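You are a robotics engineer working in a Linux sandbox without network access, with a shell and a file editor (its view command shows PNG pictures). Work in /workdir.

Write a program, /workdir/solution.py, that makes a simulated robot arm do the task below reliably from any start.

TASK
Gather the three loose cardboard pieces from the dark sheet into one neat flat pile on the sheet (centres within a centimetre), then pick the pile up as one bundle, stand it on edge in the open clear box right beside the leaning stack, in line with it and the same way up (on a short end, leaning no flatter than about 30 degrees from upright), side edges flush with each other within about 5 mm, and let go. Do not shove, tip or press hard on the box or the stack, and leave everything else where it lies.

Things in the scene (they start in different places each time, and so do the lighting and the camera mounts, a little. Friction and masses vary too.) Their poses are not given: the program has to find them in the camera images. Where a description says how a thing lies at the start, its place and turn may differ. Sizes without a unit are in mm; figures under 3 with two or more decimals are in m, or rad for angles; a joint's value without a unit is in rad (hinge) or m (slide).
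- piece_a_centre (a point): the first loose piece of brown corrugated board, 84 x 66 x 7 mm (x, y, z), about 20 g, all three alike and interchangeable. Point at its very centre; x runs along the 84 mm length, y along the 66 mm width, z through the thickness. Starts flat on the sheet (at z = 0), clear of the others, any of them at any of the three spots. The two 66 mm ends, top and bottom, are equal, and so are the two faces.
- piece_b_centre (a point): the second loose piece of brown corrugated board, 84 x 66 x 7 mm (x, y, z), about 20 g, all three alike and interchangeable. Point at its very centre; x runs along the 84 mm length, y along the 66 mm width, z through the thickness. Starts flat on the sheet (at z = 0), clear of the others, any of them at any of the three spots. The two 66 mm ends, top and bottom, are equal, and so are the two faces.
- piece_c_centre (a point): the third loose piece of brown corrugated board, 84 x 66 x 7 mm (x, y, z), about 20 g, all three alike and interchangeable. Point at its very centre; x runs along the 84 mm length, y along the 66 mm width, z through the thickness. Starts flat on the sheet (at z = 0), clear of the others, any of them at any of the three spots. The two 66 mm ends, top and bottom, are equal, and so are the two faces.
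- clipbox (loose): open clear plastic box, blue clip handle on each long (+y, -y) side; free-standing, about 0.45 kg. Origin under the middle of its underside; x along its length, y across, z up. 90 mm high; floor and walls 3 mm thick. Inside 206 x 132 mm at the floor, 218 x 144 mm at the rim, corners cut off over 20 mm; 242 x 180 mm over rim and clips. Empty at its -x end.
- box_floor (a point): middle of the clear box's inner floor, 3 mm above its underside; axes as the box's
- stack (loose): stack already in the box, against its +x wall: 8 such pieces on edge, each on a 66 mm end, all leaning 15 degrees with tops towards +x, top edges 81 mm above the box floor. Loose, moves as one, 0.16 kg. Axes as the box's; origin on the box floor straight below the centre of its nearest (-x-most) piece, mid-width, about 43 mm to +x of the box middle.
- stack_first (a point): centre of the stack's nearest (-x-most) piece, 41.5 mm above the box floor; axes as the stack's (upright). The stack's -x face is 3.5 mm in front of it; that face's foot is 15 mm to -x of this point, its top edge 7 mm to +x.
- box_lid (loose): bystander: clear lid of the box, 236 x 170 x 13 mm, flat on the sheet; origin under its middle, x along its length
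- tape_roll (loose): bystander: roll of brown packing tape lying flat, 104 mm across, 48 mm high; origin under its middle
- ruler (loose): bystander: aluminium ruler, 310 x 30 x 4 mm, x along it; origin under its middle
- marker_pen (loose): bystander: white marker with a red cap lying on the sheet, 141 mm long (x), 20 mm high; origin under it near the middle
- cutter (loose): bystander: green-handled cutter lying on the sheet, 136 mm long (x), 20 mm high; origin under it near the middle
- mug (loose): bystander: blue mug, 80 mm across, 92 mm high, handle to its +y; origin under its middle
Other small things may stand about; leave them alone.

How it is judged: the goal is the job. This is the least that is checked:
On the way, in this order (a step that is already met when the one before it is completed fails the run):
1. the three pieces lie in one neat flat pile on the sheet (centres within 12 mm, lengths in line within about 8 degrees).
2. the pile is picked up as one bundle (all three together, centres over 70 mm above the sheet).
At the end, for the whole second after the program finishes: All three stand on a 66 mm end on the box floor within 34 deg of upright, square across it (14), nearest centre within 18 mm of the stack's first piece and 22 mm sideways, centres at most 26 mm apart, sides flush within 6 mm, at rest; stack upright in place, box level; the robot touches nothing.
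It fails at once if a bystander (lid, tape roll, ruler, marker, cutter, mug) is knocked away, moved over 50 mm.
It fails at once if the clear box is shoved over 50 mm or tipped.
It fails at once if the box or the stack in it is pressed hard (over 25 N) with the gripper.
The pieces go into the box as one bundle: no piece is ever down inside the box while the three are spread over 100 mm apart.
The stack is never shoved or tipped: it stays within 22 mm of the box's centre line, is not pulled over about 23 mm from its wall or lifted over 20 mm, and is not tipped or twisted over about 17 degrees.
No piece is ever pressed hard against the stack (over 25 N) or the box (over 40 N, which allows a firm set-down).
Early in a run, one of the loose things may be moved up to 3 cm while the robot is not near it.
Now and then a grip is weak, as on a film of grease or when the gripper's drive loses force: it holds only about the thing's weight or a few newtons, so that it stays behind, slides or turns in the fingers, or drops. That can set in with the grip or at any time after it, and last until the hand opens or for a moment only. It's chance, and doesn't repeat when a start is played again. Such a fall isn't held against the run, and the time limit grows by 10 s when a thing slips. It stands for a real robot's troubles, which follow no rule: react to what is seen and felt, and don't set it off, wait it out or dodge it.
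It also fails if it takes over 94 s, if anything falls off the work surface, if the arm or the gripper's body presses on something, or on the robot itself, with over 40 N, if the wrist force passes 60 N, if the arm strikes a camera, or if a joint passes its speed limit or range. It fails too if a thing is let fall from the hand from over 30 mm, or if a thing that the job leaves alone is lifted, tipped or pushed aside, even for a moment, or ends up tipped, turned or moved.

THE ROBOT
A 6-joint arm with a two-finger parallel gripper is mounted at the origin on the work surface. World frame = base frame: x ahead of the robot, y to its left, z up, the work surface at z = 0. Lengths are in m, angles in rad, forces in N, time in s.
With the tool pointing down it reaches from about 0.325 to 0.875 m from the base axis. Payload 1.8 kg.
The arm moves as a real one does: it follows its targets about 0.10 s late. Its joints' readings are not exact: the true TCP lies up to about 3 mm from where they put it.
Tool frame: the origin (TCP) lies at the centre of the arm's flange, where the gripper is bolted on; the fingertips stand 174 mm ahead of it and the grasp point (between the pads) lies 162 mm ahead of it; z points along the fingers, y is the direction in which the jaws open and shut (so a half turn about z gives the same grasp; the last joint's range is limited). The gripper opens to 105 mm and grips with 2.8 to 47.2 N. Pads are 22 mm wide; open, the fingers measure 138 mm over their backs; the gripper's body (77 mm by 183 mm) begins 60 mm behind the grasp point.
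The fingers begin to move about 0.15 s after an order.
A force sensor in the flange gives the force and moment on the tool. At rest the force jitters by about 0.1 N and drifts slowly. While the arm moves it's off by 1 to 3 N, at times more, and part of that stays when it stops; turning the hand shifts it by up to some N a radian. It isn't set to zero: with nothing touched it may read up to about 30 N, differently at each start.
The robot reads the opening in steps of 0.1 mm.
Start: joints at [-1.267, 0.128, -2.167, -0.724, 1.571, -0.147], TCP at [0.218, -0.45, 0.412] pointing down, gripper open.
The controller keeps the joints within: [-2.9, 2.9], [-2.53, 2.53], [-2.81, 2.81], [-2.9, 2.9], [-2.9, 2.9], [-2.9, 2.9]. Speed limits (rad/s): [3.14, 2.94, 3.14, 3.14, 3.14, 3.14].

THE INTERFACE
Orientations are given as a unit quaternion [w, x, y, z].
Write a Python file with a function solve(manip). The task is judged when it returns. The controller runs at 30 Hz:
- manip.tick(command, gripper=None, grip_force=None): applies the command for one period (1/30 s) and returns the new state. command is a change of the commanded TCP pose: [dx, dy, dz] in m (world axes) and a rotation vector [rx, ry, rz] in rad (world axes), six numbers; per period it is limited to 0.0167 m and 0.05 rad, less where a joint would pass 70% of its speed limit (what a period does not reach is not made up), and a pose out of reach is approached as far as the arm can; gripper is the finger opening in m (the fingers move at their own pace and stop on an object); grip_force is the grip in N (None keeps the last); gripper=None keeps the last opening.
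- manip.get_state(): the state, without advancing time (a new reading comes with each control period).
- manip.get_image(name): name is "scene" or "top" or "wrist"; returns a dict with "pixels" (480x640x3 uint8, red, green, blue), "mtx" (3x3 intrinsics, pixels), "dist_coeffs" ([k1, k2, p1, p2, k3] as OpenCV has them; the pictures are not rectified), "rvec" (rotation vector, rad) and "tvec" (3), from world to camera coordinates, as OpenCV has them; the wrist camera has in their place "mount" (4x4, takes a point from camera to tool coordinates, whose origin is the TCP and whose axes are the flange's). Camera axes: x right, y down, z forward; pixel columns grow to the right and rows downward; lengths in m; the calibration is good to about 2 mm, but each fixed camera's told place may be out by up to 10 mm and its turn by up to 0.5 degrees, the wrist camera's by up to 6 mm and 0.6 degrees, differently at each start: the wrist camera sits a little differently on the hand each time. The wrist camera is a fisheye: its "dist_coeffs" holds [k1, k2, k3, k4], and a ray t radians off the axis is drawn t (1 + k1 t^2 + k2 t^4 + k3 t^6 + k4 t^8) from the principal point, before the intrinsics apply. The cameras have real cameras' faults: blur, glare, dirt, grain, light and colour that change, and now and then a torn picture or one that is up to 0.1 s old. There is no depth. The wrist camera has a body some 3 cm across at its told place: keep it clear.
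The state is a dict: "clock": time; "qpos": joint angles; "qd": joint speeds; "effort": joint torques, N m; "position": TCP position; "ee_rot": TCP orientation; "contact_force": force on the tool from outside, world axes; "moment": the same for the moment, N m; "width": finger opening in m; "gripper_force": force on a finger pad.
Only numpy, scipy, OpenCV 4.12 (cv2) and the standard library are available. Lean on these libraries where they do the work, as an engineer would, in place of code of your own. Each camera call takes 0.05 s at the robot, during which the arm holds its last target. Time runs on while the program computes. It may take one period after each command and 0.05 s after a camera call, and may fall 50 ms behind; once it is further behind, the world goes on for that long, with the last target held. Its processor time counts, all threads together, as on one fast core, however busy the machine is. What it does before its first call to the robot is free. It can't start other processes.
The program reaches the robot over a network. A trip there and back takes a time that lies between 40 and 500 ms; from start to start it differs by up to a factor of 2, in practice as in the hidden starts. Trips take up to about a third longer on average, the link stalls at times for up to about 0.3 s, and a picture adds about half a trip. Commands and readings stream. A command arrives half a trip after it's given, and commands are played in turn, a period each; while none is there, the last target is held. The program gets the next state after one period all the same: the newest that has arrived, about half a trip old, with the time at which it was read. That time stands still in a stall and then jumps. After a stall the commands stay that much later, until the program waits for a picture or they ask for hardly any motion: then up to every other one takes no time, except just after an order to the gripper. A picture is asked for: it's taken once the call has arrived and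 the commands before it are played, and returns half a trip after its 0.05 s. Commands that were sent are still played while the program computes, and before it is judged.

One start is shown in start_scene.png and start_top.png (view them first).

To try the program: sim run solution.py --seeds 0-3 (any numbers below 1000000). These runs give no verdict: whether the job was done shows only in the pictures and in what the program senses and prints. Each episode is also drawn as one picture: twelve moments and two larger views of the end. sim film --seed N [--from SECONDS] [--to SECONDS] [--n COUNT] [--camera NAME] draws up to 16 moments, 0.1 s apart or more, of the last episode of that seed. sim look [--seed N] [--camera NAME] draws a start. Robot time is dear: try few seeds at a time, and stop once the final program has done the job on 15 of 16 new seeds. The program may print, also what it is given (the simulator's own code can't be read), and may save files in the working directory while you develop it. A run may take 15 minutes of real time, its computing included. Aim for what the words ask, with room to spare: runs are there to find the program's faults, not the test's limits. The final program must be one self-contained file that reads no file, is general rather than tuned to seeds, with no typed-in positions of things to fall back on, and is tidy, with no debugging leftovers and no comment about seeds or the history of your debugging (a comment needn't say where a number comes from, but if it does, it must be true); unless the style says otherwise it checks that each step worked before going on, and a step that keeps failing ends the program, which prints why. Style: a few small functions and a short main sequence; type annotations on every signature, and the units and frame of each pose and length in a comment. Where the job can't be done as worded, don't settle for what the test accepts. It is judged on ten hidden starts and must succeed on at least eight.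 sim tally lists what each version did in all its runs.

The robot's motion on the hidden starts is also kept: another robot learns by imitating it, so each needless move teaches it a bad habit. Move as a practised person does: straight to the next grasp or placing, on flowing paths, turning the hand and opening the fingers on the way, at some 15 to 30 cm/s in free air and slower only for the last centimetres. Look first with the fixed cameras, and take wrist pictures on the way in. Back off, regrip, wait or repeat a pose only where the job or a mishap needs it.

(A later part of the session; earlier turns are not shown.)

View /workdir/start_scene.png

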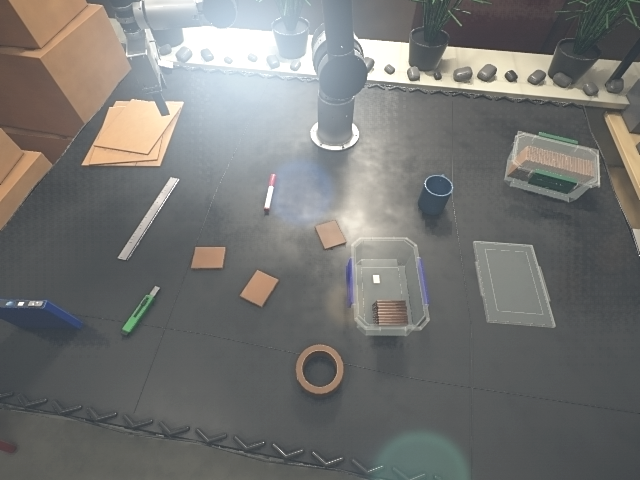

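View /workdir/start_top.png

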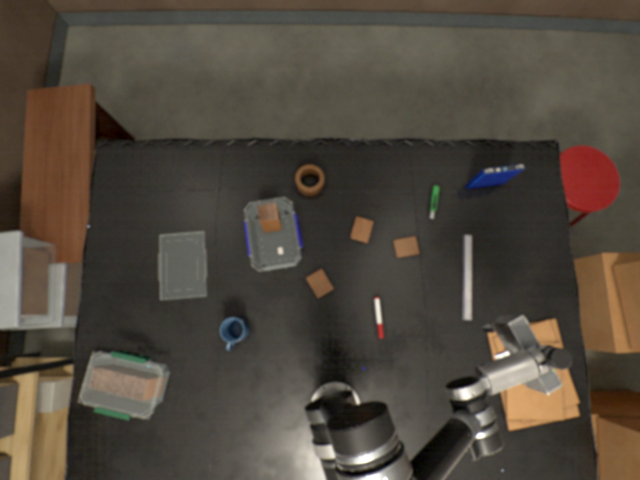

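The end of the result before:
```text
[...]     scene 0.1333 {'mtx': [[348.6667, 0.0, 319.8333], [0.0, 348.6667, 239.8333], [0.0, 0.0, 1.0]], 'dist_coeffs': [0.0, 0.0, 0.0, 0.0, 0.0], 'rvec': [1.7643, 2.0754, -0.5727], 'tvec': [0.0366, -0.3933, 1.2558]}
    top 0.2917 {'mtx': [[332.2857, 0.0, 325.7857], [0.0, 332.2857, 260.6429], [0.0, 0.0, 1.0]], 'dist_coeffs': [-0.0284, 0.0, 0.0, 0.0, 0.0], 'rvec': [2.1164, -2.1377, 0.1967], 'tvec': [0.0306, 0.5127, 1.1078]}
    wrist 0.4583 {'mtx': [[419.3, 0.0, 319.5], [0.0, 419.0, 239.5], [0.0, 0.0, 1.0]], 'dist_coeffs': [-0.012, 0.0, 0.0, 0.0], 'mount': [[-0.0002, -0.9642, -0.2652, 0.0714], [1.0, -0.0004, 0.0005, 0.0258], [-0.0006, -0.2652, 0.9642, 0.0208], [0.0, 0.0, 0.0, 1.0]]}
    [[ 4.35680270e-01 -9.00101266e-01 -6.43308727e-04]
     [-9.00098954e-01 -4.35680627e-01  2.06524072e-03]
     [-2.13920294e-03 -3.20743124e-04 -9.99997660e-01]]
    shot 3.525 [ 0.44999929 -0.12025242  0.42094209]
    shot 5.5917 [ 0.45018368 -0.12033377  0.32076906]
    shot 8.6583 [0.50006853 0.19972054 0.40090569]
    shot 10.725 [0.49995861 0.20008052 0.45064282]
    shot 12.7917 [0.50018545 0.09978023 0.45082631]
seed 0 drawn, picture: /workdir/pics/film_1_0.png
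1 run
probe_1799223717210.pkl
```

```bash
cd /workdir; cat > v.py <<'E'
import pickle,glob,cv2,numpy as np
from scipy.spatial.transform import Rotation as R
log,ims=pickle.load(open(sorted(glob.glob('data/probe*'))[-1],'rb'))
P=[i[1]['pixels'][...,::-1] for i in ims[2:]]
cv2.imwrite('m.png',np.vstack([np.hstack(P[:3]),np.hstack(P[3:6])]))
for n,im,s in ims[:2]:
    r=R.from_rotvec(im['rvec']); print(n,-r.inv().apply(im['tvec']))
for l in log[20:90:4]: print(np.round(l[0],4),np.round(l[2]['position'],4),l[2]['clock'],np.round(l[2]['contact_force'],2))
for l in log[85:140:3]: print(l[2]['clock'],l[2]['width'])
E
python v.py
```

View /workdir/m.png

View /workdir/pics/film_1_0.png

```text
scene [0.98268116 0.11294429 0.8686603 ]
top [0.3039529  0.02921813 1.18232362]
[ 0.2498 -0.4045  0.4127] [ 0.2336 -0.4284  0.4139] 1.1583 [  6.11  11.73 -21.03]
[ 0.2665 -0.3806  0.4133] [ 0.2463 -0.4101  0.414 ] 1.2917 [  5.31  11.41 -21.09]
[ 0.2862 -0.3527  0.4141] [ 0.2622 -0.3875  0.4147] 1.425 [  6.17  12.03 -21.9 ]
[ 0.308  -0.3217  0.4149] [ 0.2811 -0.3606  0.4159] 1.5583 [  5.27  12.38 -21.12]
[ 0.331  -0.2891  0.4157] [ 0.3023 -0.3305  0.4175] 1.6917 [  5.93  11.74 -21.73]
[ 0.3541 -0.2562  0.4165] [ 0.3251 -0.2984  0.4193] 1.825 [  6.28  12.3  -20.78]
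[ 0.3763 -0.2247  0.4173] [ 0.3482 -0.2656  0.4211] 1.9583 [  6.88  11.42 -21.02]
[ 0.3966 -0.1959  0.4181] [ 0.3702 -0.233   0.421 ] 2.0917 [  6.47  12.31 -21.49]
[ 0.4142 -0.1709  0.4187] [ 0.3885 -0.2014  0.4207] 2.225 [  5.42  12.34 -20.96]
[ 0.4283 -0.1508  0.4192] [ 0.4063 -0.1751  0.4223] 2.3583 [  5.84  12.88 -21.44]
[ 0.4388 -0.1359  0.4196] [ 0.4214 -0.1536  0.4225] 2.4917 [  5.79  12.12 -21.82]
[ 0.4455 -0.1263  0.4198] [ 0.4329 -0.1373  0.4227] 2.625 [  6.35  12.07 -21.24]
[ 0.4489 -0.1215  0.42  ] [ 0.4419 -0.1272  0.4225] 2.7583 [  6.71  13.01 -21.46]
[ 0.45   -0.1201  0.42  ] [ 0.4474 -0.122   0.4213] 2.8917 [  6.32  11.88 -20.92]
[ 0.45 -0.12  0.42] [ 0.4494 -0.1202  0.421 ] 3.025 [  6.39  12.42 -21.01]
[ 0.45 -0.12  0.42] [ 0.4498 -0.1202  0.4211] 3.1583 [  6.35  12.34 -21.65]
[ 0.45 -0.12  0.42] [ 0.4499 -0.1202  0.4211] 3.2917 [  6.22  12.43 -21.27]
[ 0.45   -0.12    0.4199] [ 0.45   -0.1203  0.4209] 3.5917 [  6.16  12.57 -21.19]
3.325 0.105376
3.5917 0.105376
3.6833 0.105376
3.7833 0.103156
3.8917 0.086432
3.9917 0.08080799999999999
4.0917 0.080068
4.1917 0.080068
4.2833 0.080068
4.3917 0.080068
4.4917 0.080068
4.5917 0.080068
4.6917 0.080068
4.7917 0.080068
4.8917 0.080068
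4.9917 0.080068
5.0917 0.080068
5.1833 0.080068
5.2833 0.080068
```

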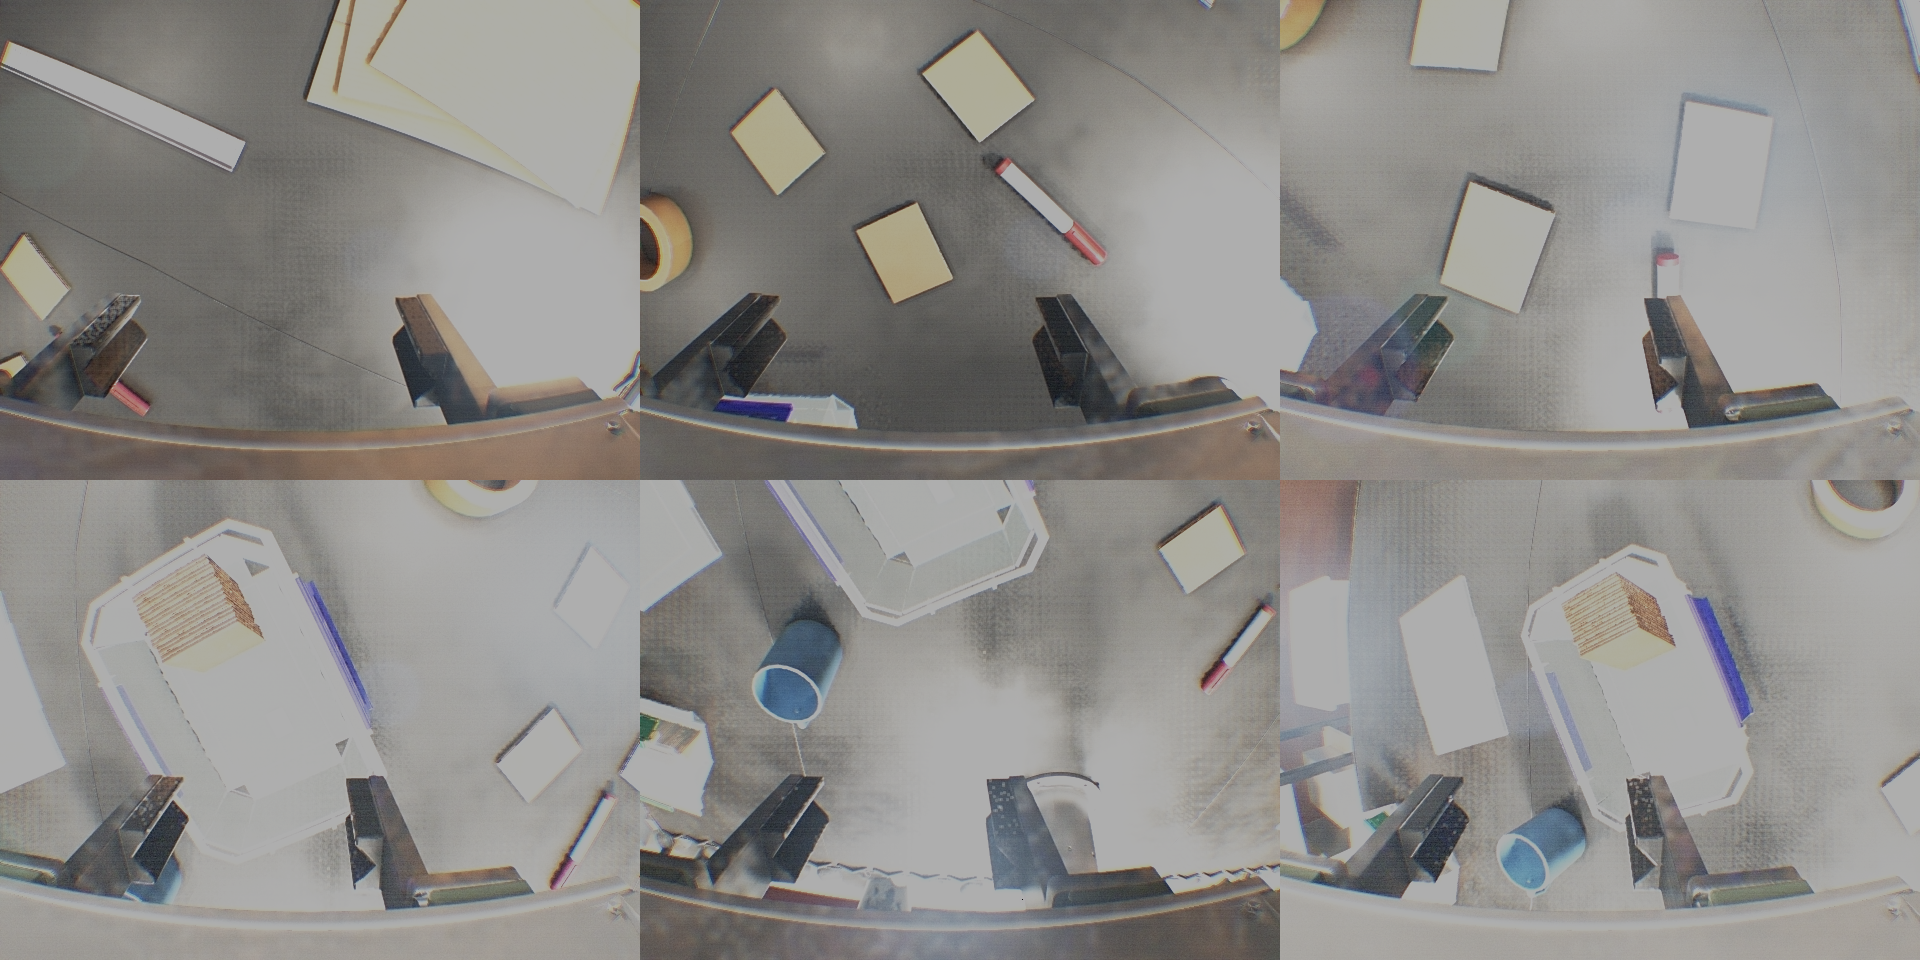

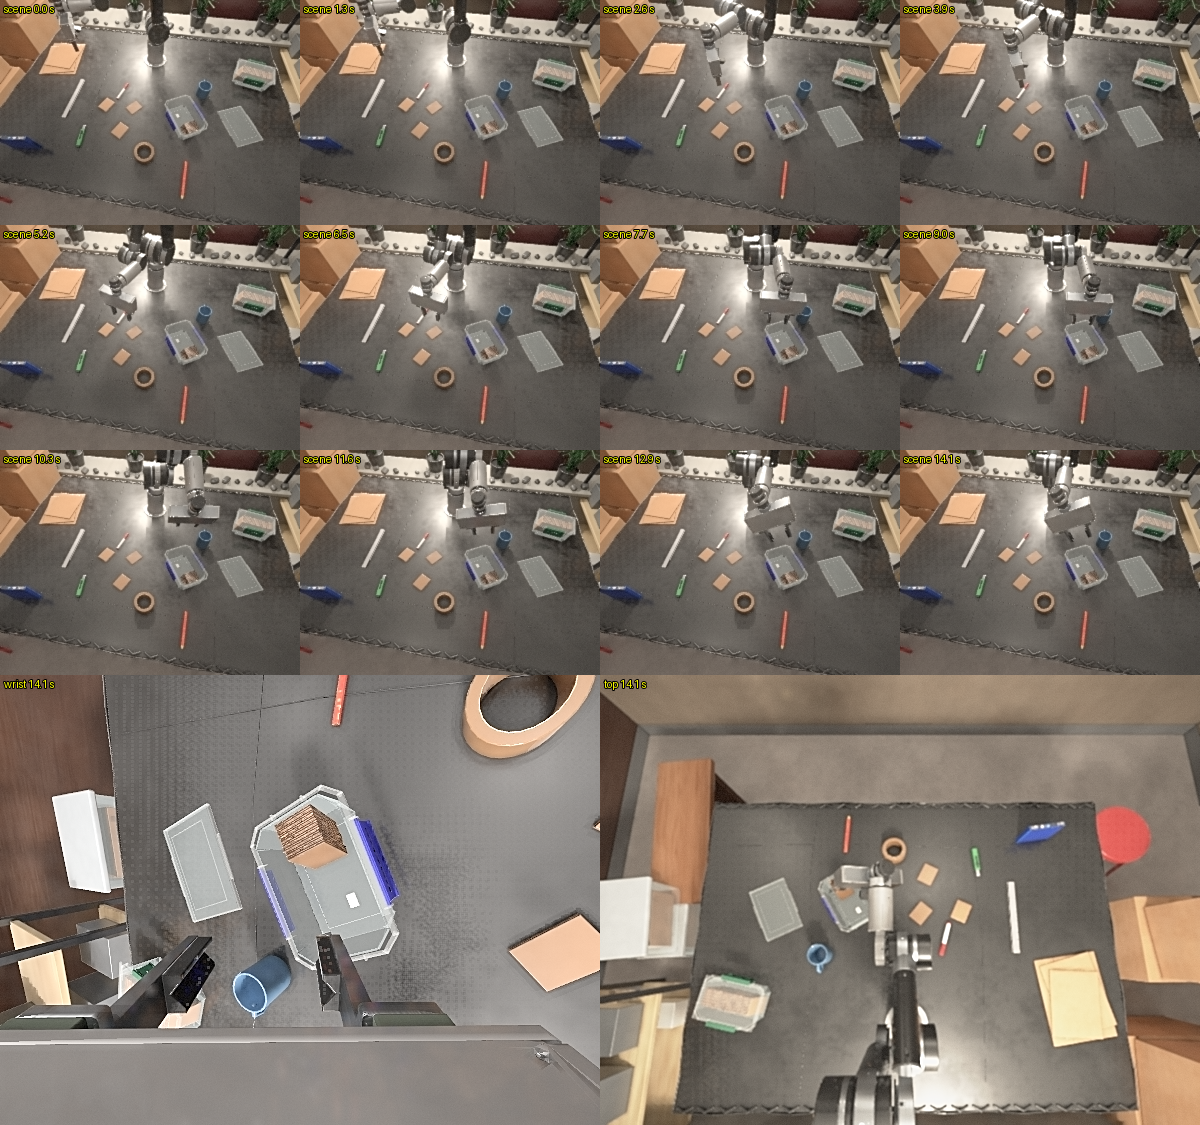

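```bash
cd /workdir; cat > snap.py <<'E'
import pickle,time
def solve(m):
    ims=[]
    for n in ('scene','top','wrist','scene','top'):
        im=m.get_image(n); ims.append((n,im,m.get_state()))
    print(ims[-1][2]['clock'])
    pickle.dump(ims,open(f'data/snap_{int(time.time()*1000)}.pkl','wb'))
E
for s in $(seq 0 15); do sim run snap.py --seeds $s | grep -A1 printed | tail -1; mv data/snap_1* data/s_$s.pkl; done
cat > kin.py <<'E'
import pickle,glob,numpy as np
from scipy.spatial.transform import Rotation as R
from scipy.optimize import least_squares
log,ims=pickle.load(open(sorted(glob.glob('data/probe*'))[-1],'rb'))
Q=np.array([l[2]['qpos'] for l in log]);P=np.array([l[2]['position'] for l in log]);Ro=R.from_quat([l[2]['ee_rot'] for l in log],scalar_first=True)
print(Q[::40].round(3))
import itertools
best=[]
for s in itertools.product([1,-1],repeat=5):
  for o in (0,1,2,3):
   for o5 in (0,1,2,3):
    r=R.from_euler('z',Q[::10,0])*R.from_euler('y',s[0]*Q[::10,1]+s[1]*Q[::10,2]+s[2]*Q[::10,3]+o*np.pi/2)*R.from_euler('z',s[3]*Q[::10,4]+o5*np.pi/2)*R.from_euler('y',s[4]*Q[::10,5])
    d=r.inv()*Ro[::10]; best.append(((d*d.mean().inv()).magnitude().max(),s,o,o5,d.mean().as_matrix().round(2).tolist()))
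for b in sorted(best)[:4]:print(b)
_,s,o,o5,_=sorted(best)[0]
r1=R.from_euler('z',Q[:,0]);r2=r1*R.from_euler('y',s[0]*Q[:,1]);r3=r2*R.from_euler('y',s[1]*Q[:,2]);r4=r3*R.from_euler('y',s[2]*Q[:,3]+o*np.pi/2)
A=np.stack([np.tile([0,0,1.],(len(Q),1)),r1.apply([0,1,0]),r2.apply([0,0,1]),r3.apply([0,0,1]),r3.apply([1,0,0]),r4.apply([0,0,1]),Ro.apply([0,0,1])],-1).reshape(-1,7)
x=np.linalg.lstsq(A,P.ravel())[0];print(x.round(4),np.abs(A@x-P.ravel()).max())
E
python kin.py
```

```text
    0.7833
    0.5667
    0.6833
    0.775
    0.775
    0.6833
    0.775
    0.625
    0.725
    0.725
    0.7167
    0.65
    0.5583
    0.7917
    0.75
    0.6
[[-1.267  0.129 -2.168 -0.724  1.571 -0.147]
 [-0.909 -0.028 -2.316 -0.727  1.571  0.213]
 [-0.419  0.027 -2.245 -0.703  1.571  0.701]
 [-0.419  0.223 -2.354 -1.008  1.571  0.102]
 [-0.396  0.299 -2.392 -1.122  1.571 -0.091]
 [ 0.144  0.198 -2.183 -0.814  1.571  0.131]
 [ 0.244  0.237 -2.069 -0.725  1.571  0.164]
 [ 0.243  0.157 -1.673  0.227  1.682  0.13 ]
 [ 0.079  0.083 -1.99  -0.376  1.941 -0.023]]
(np.float64(7.32242375526988e-16), (1, -1, 1, -1, -1), 2, 0, [[-0.0, 1.0, 0.0], [-0.0, 0.0, -1.0], [-1.0, -0.0, 0.0]])
(np.float64(7.426885862005045e-16), (1, -1, 1, 1, 1), 0, 2, [[-0.0, 1.0, 0.0], [0.0, 0.0, 1.0], [1.0, 0.0, 0.0]])
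(np.float64(8.933674322215191e-16), (1, -1, 1, 1, -1), 0, 0, [[0.0, -1.0, 0.0], [-0.0, -0.0, -1.0], [1.0, 0.0, -0.0]])
(np.float64(1.104657961888544e-15), (1, -1, 1, -1, 1), 2, 2, [[-0.0, -1.0, 0.0], [0.0, 0.0, 1.0], [-1.0, 0.0, 0.0]])
[ 0.277   0.0731  0.3937  0.3212 -0.     -0.2037  0.0422] 5.551115123125783e-16
```

```bash
cd /workdir; cat > v.py <<'E'
import pickle,glob,cv2,numpy as np
from scipy.spatial.transform import Rotation as R
S=[];T=[];W=[]
for s in range(16):
    ims=pickle.load(open(f'data/s_{s}.pkl','rb'))
    out=[]
    for n,im,st in ims[:2]:
        X,Y=np.meshgrid(np.linspace(.9,.2,350),np.linspace(.5,-.46,480),indexing='ij')
        uv=cv2.projectPoints(np.stack([X,Y,0*X+.007],-1).reshape(-1,3),np.array(im['rvec']),np.array(im['tvec']),np.array(im['mtx']),np.array(im['dist_coeffs']))[0].reshape(350,480,2).astype('f4')
        out.append(cv2.remap(im['pixels'][...,::-1],uv,None,cv2.INTER_LINEAR))
    S.append(out[0]);T.append(out[1]);W.append(ims[2][1]['pixels'][240:,:,::-1])
    print(np.round(np.array(ims[2][1]['mount'])[:3,3],4),R.from_matrix(np.array(ims[2][1]['mount'])[:3,:3]).as_euler('xyz',degrees=True).round(2),np.round(ims[0][1]['tvec'],3))
g=lambda L:np.vstack([np.hstack(L[i:i+4]) for i in range(0,16,4)])
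cv2.imwrite('m.png',g(S));cv2.imwrite('m2.png',g(T));cv2.imwrite('m3.png',np.vstack([np.hstack(W[i:i+3]) for i in range(0,15,3)]))
E
python v.py
```

View /workdir/m.png

View /workdir/m2.png

View /workdir/m3.png

```text
[0.0714 0.0258 0.0208] [-1.538e+01  4.000e-02  9.001e+01] [ 0.037 -0.393  1.256]
[0.0714 0.0258 0.0208] [-1.538e+01  4.000e-02  9.001e+01] [-0.002 -0.402  1.227]
[0.0714 0.0258 0.0208] [-1.538e+01  4.000e-02  9.001e+01] [ 0.056 -0.408  1.253]
[0.0714 0.0258 0.0208] [-1.538e+01  4.000e-02  9.001e+01] [ 0.048 -0.411  1.253]
[0.0714 0.0258 0.0208] [-1.538e+01  4.000e-02  9.001e+01] [ 0.01  -0.372  1.268]
[0.0714 0.0258 0.0208] [-1.538e+01  4.000e-02  9.001e+01] [ 0.055 -0.407  1.246]
[0.0714 0.0258 0.0208] [-1.538e+01  4.000e-02  9.001e+01] [ 0.012 -0.403  1.249]
[0.0714 0.0258 0.0208] [-1.538e+01  4.000e-02  9.001e+01] [ 0.035 -0.4    1.218]
[0.0714 0.0258 0.0208] [-1.538e+01  4.000e-02  9.001e+01] [ 0.052 -0.373  1.262]
[0.0714 0.0258 0.0208] [-1.538e+01  4.000e-02  9.001e+01] [ 0.03  -0.4    1.239]
[0.0714 0.0258 0.0208] [-1.538e+01  4.000e-02  9.001e+01] [ 0.029 -0.433  1.234]
[0.0714 0.0258 0.0208] [-1.538e+01  4.000e-02  9.001e+01] [ 0.053 -0.382  1.243]
[0.0714 0.0258 0.0208] [-1.538e+01  4.000e-02  9.001e+01] [ 0.08  -0.4    1.251]
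[0.0714 0.0258 0.0208] [-1.538e+01  4.000e-02  9.001e+01] [ 0.019 -0.376  1.271]
[0.0714 0.0258 0.0208] [-1.538e+01  4.000e-02  9.001e+01] [ 0.032 -0.417  1.246]
[0.0714 0.0258 0.0208] [-1.538e+01  4.000e-02  9.001e+01] [ 0.008 -0.407  1.228]
```

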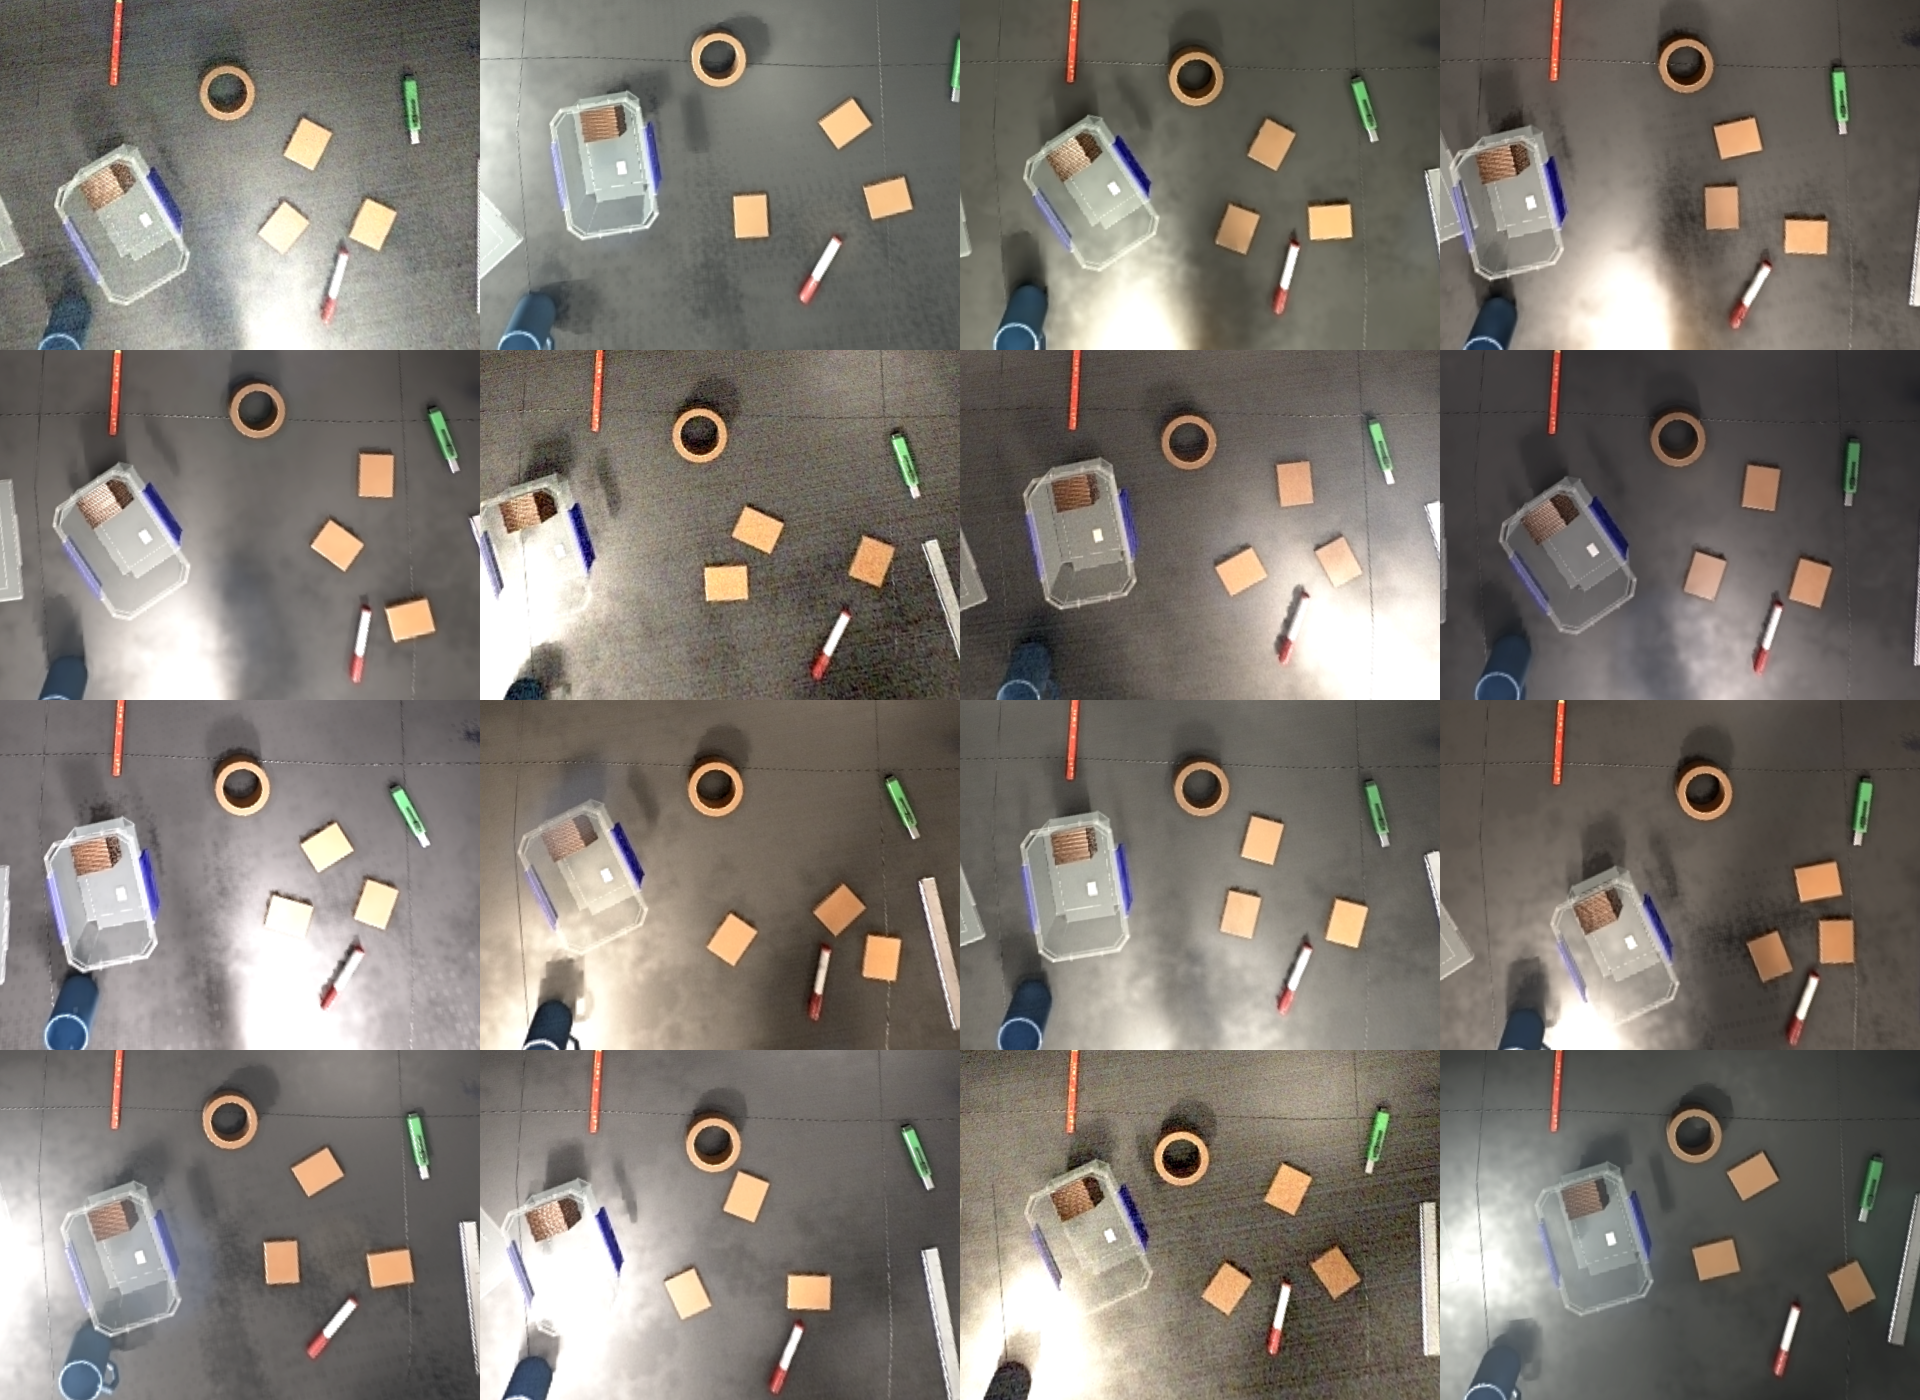

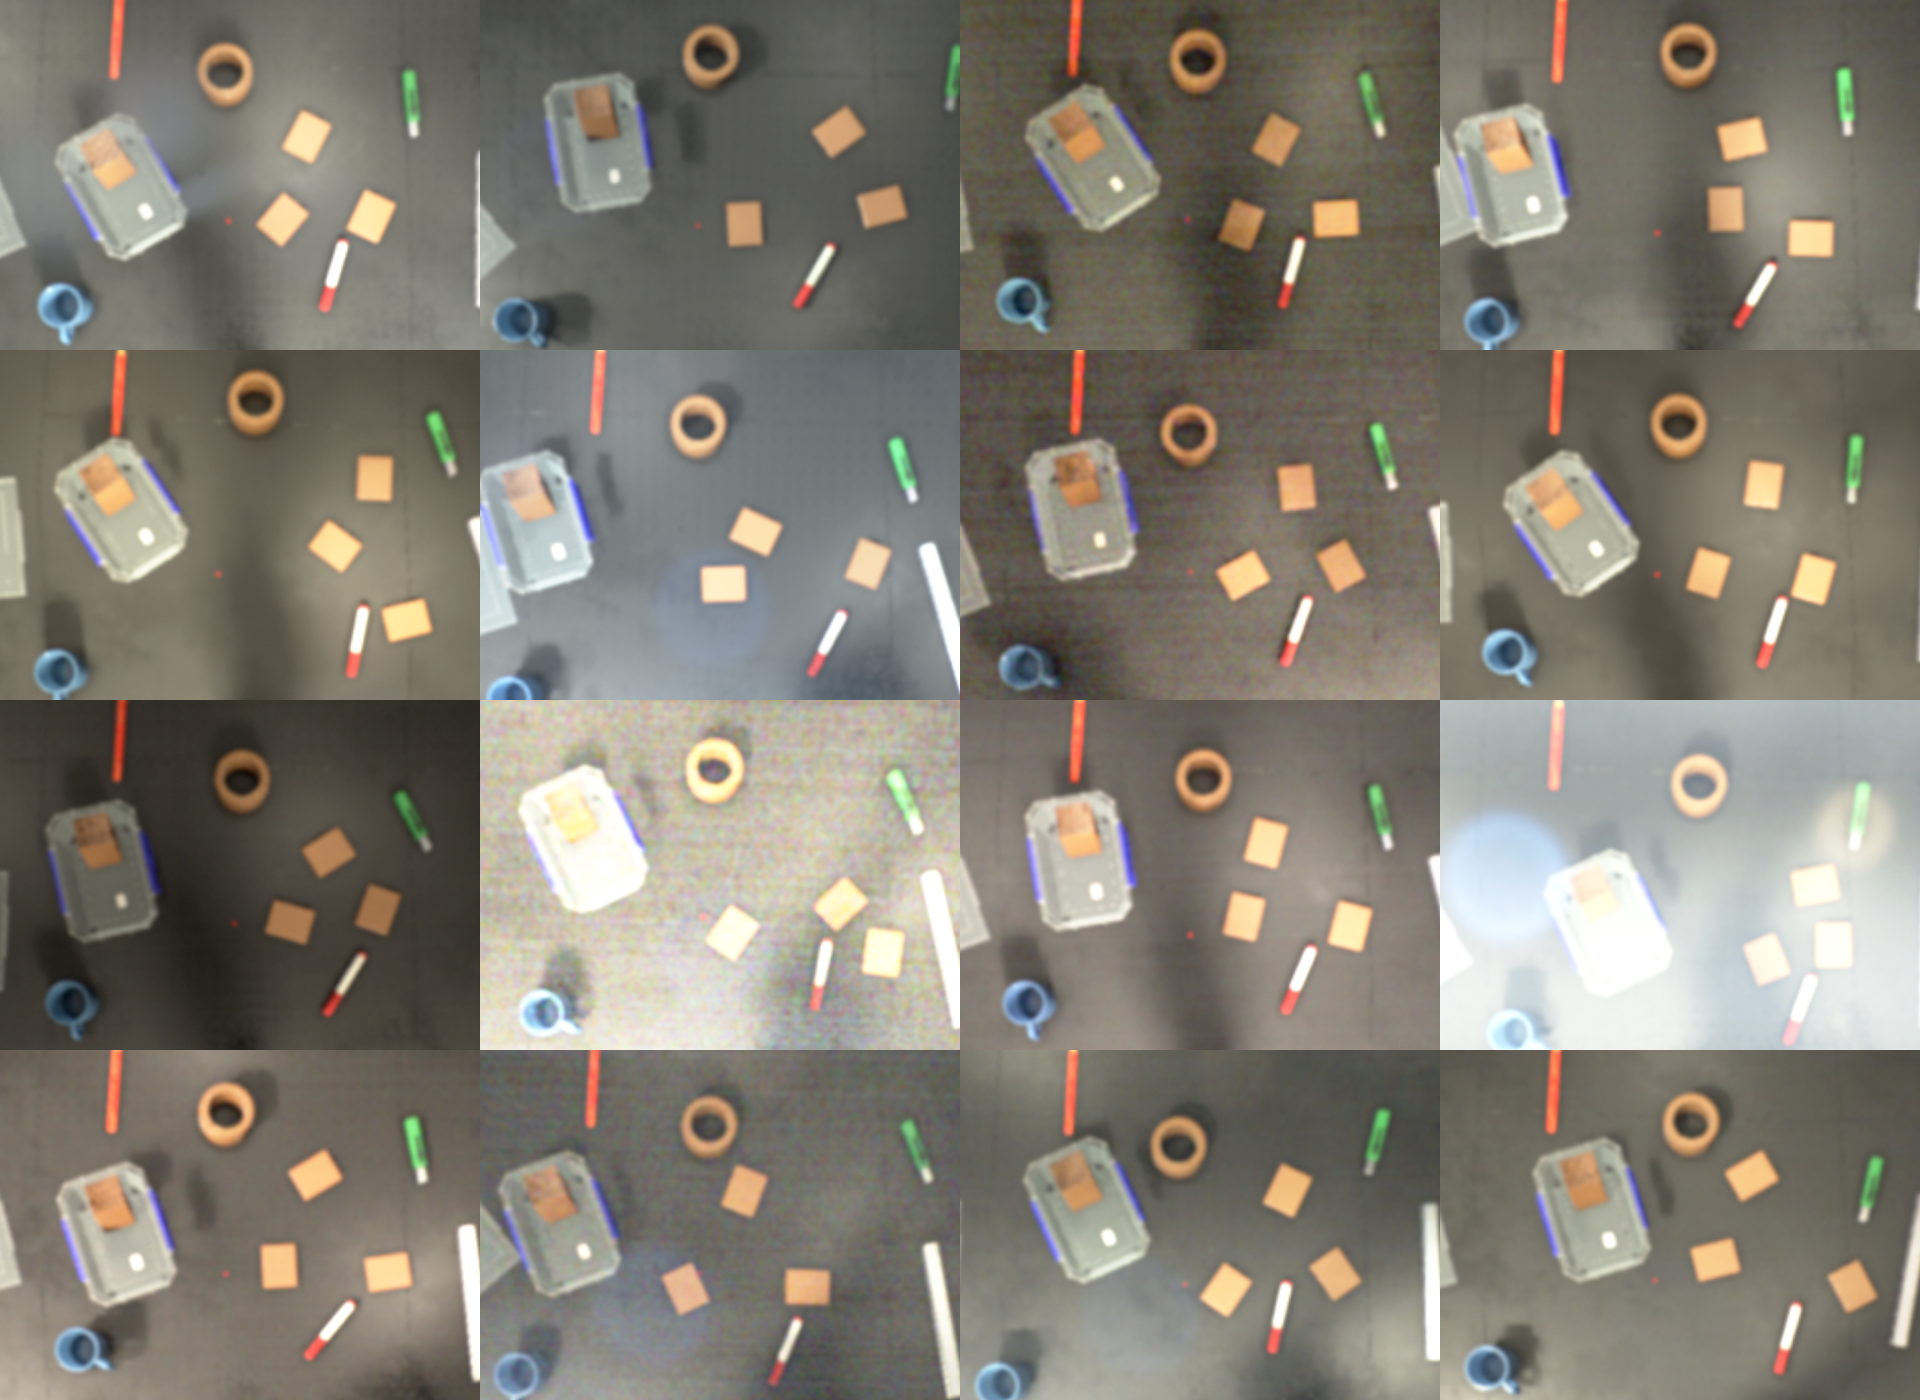

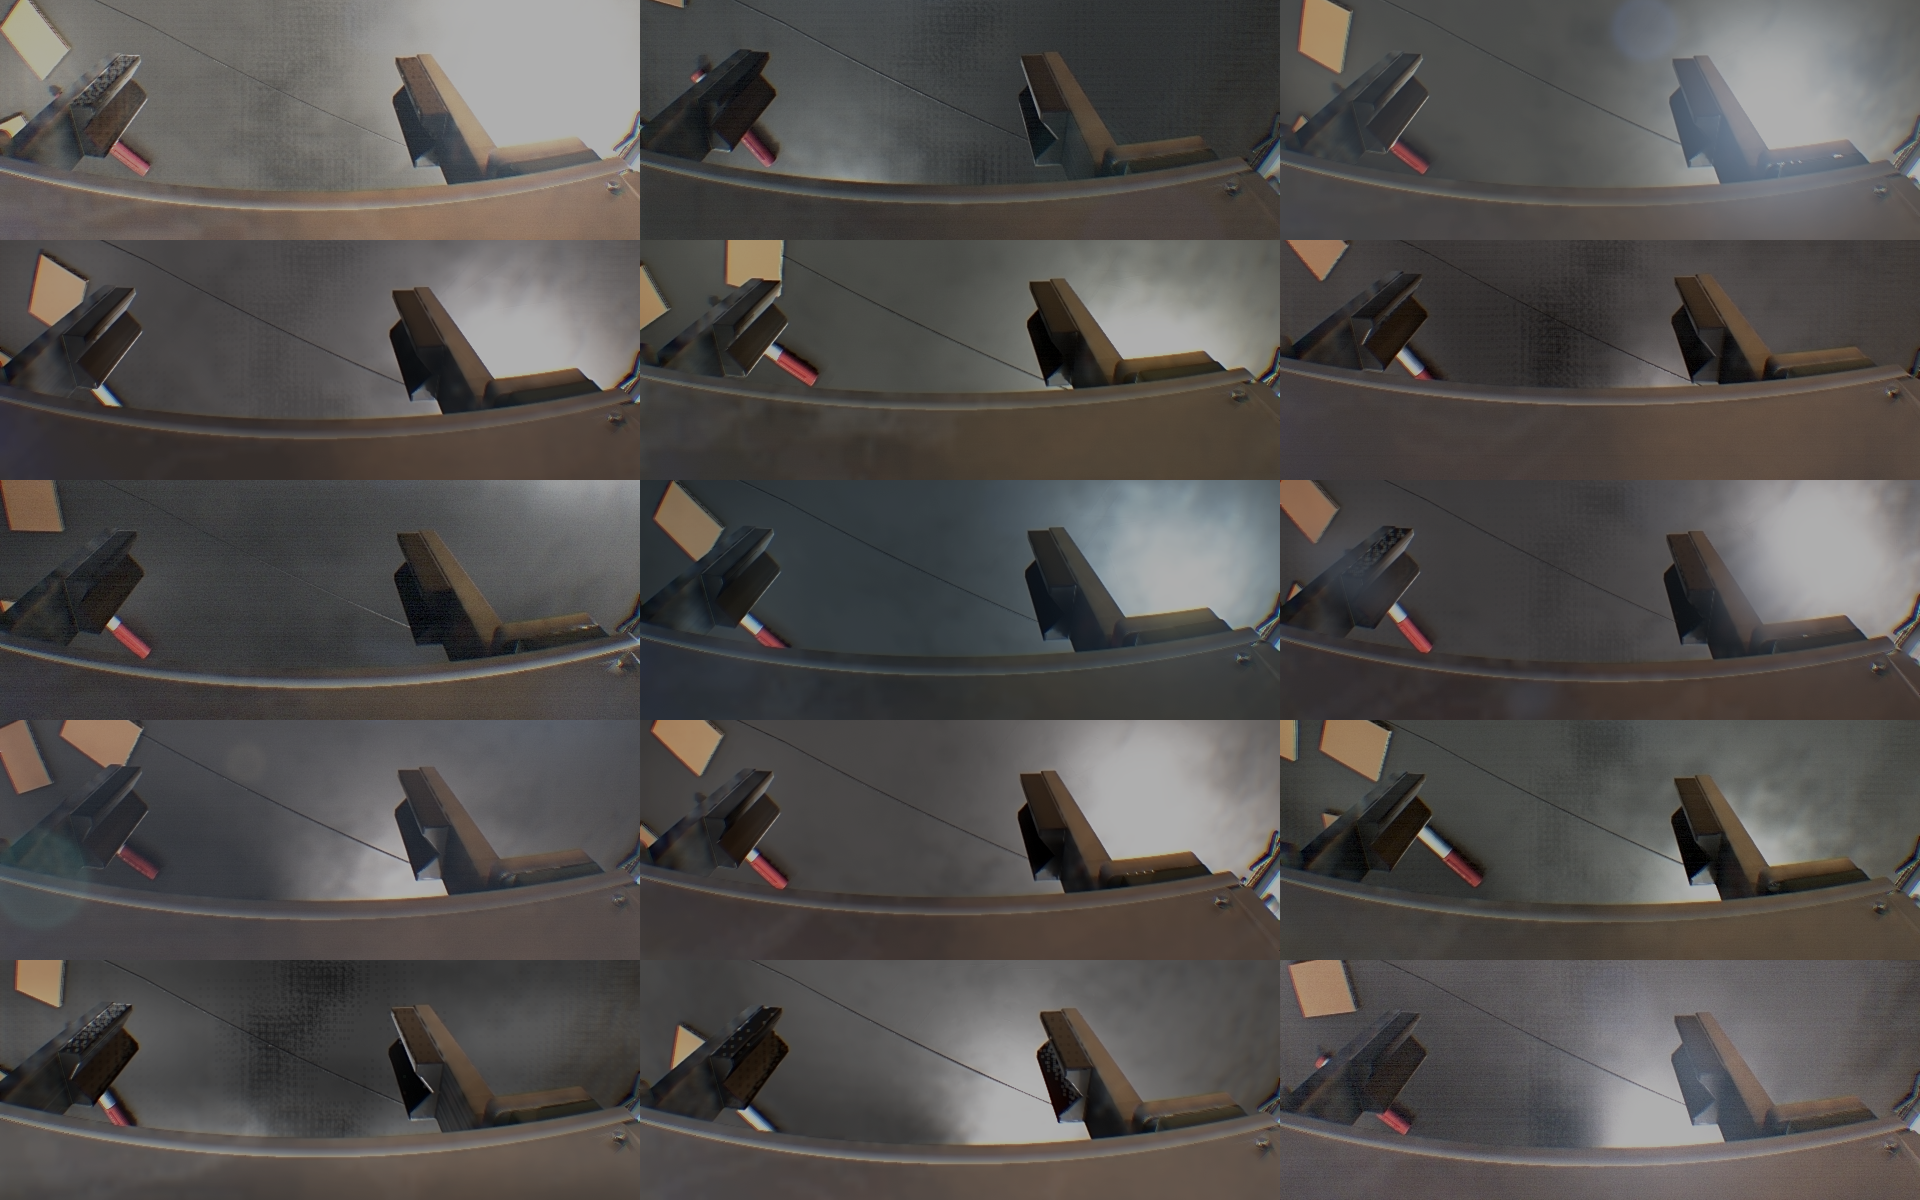

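```bash
cd /workdir; sim film --seed 12 --camera wrist --n 1; cat > v.py <<'E'
import pickle,glob,cv2,numpy as np
o=[]
for s in (0,11):
    im=pickle.load(open(f'data/s_{s}.pkl','rb'))[2][1]
    M=np.linalg.inv(im['mount']); 
    big=cv2.resize(((im['pixels'][...,::-1]/180.).clip(0,1)**.6*255).astype('u1'),None,fx=5,fy=5,interpolation=cv2.INTER_CUBIC)
    P=np.array([[x,y,z] for x in(-.011,.011) for y in (-.0527,.0527) for z in (.174,.150)])
    uv=cv2.fisheye.projectPoints((P@M[:3,:3].T+M[:3,3])[None],np.zeros(3),np.zeros(3),np.array(im['mtx']),np.array(im['dist_coeffs']))[0][0]
    for u in uv: cv2.circle(big,tuple(((u+.5)*5).astype(int)),4,(0,0,255),-1)
    o.append(np.hstack([big[1400:2200,0:900],big[1400:2200,1850:2750]]))
cv2.imwrite('m.png',np.vstack(o))
E
python v.py
```

View /workdir/m.png

```text
picture: /workdir/pics/part_0_12.png
```

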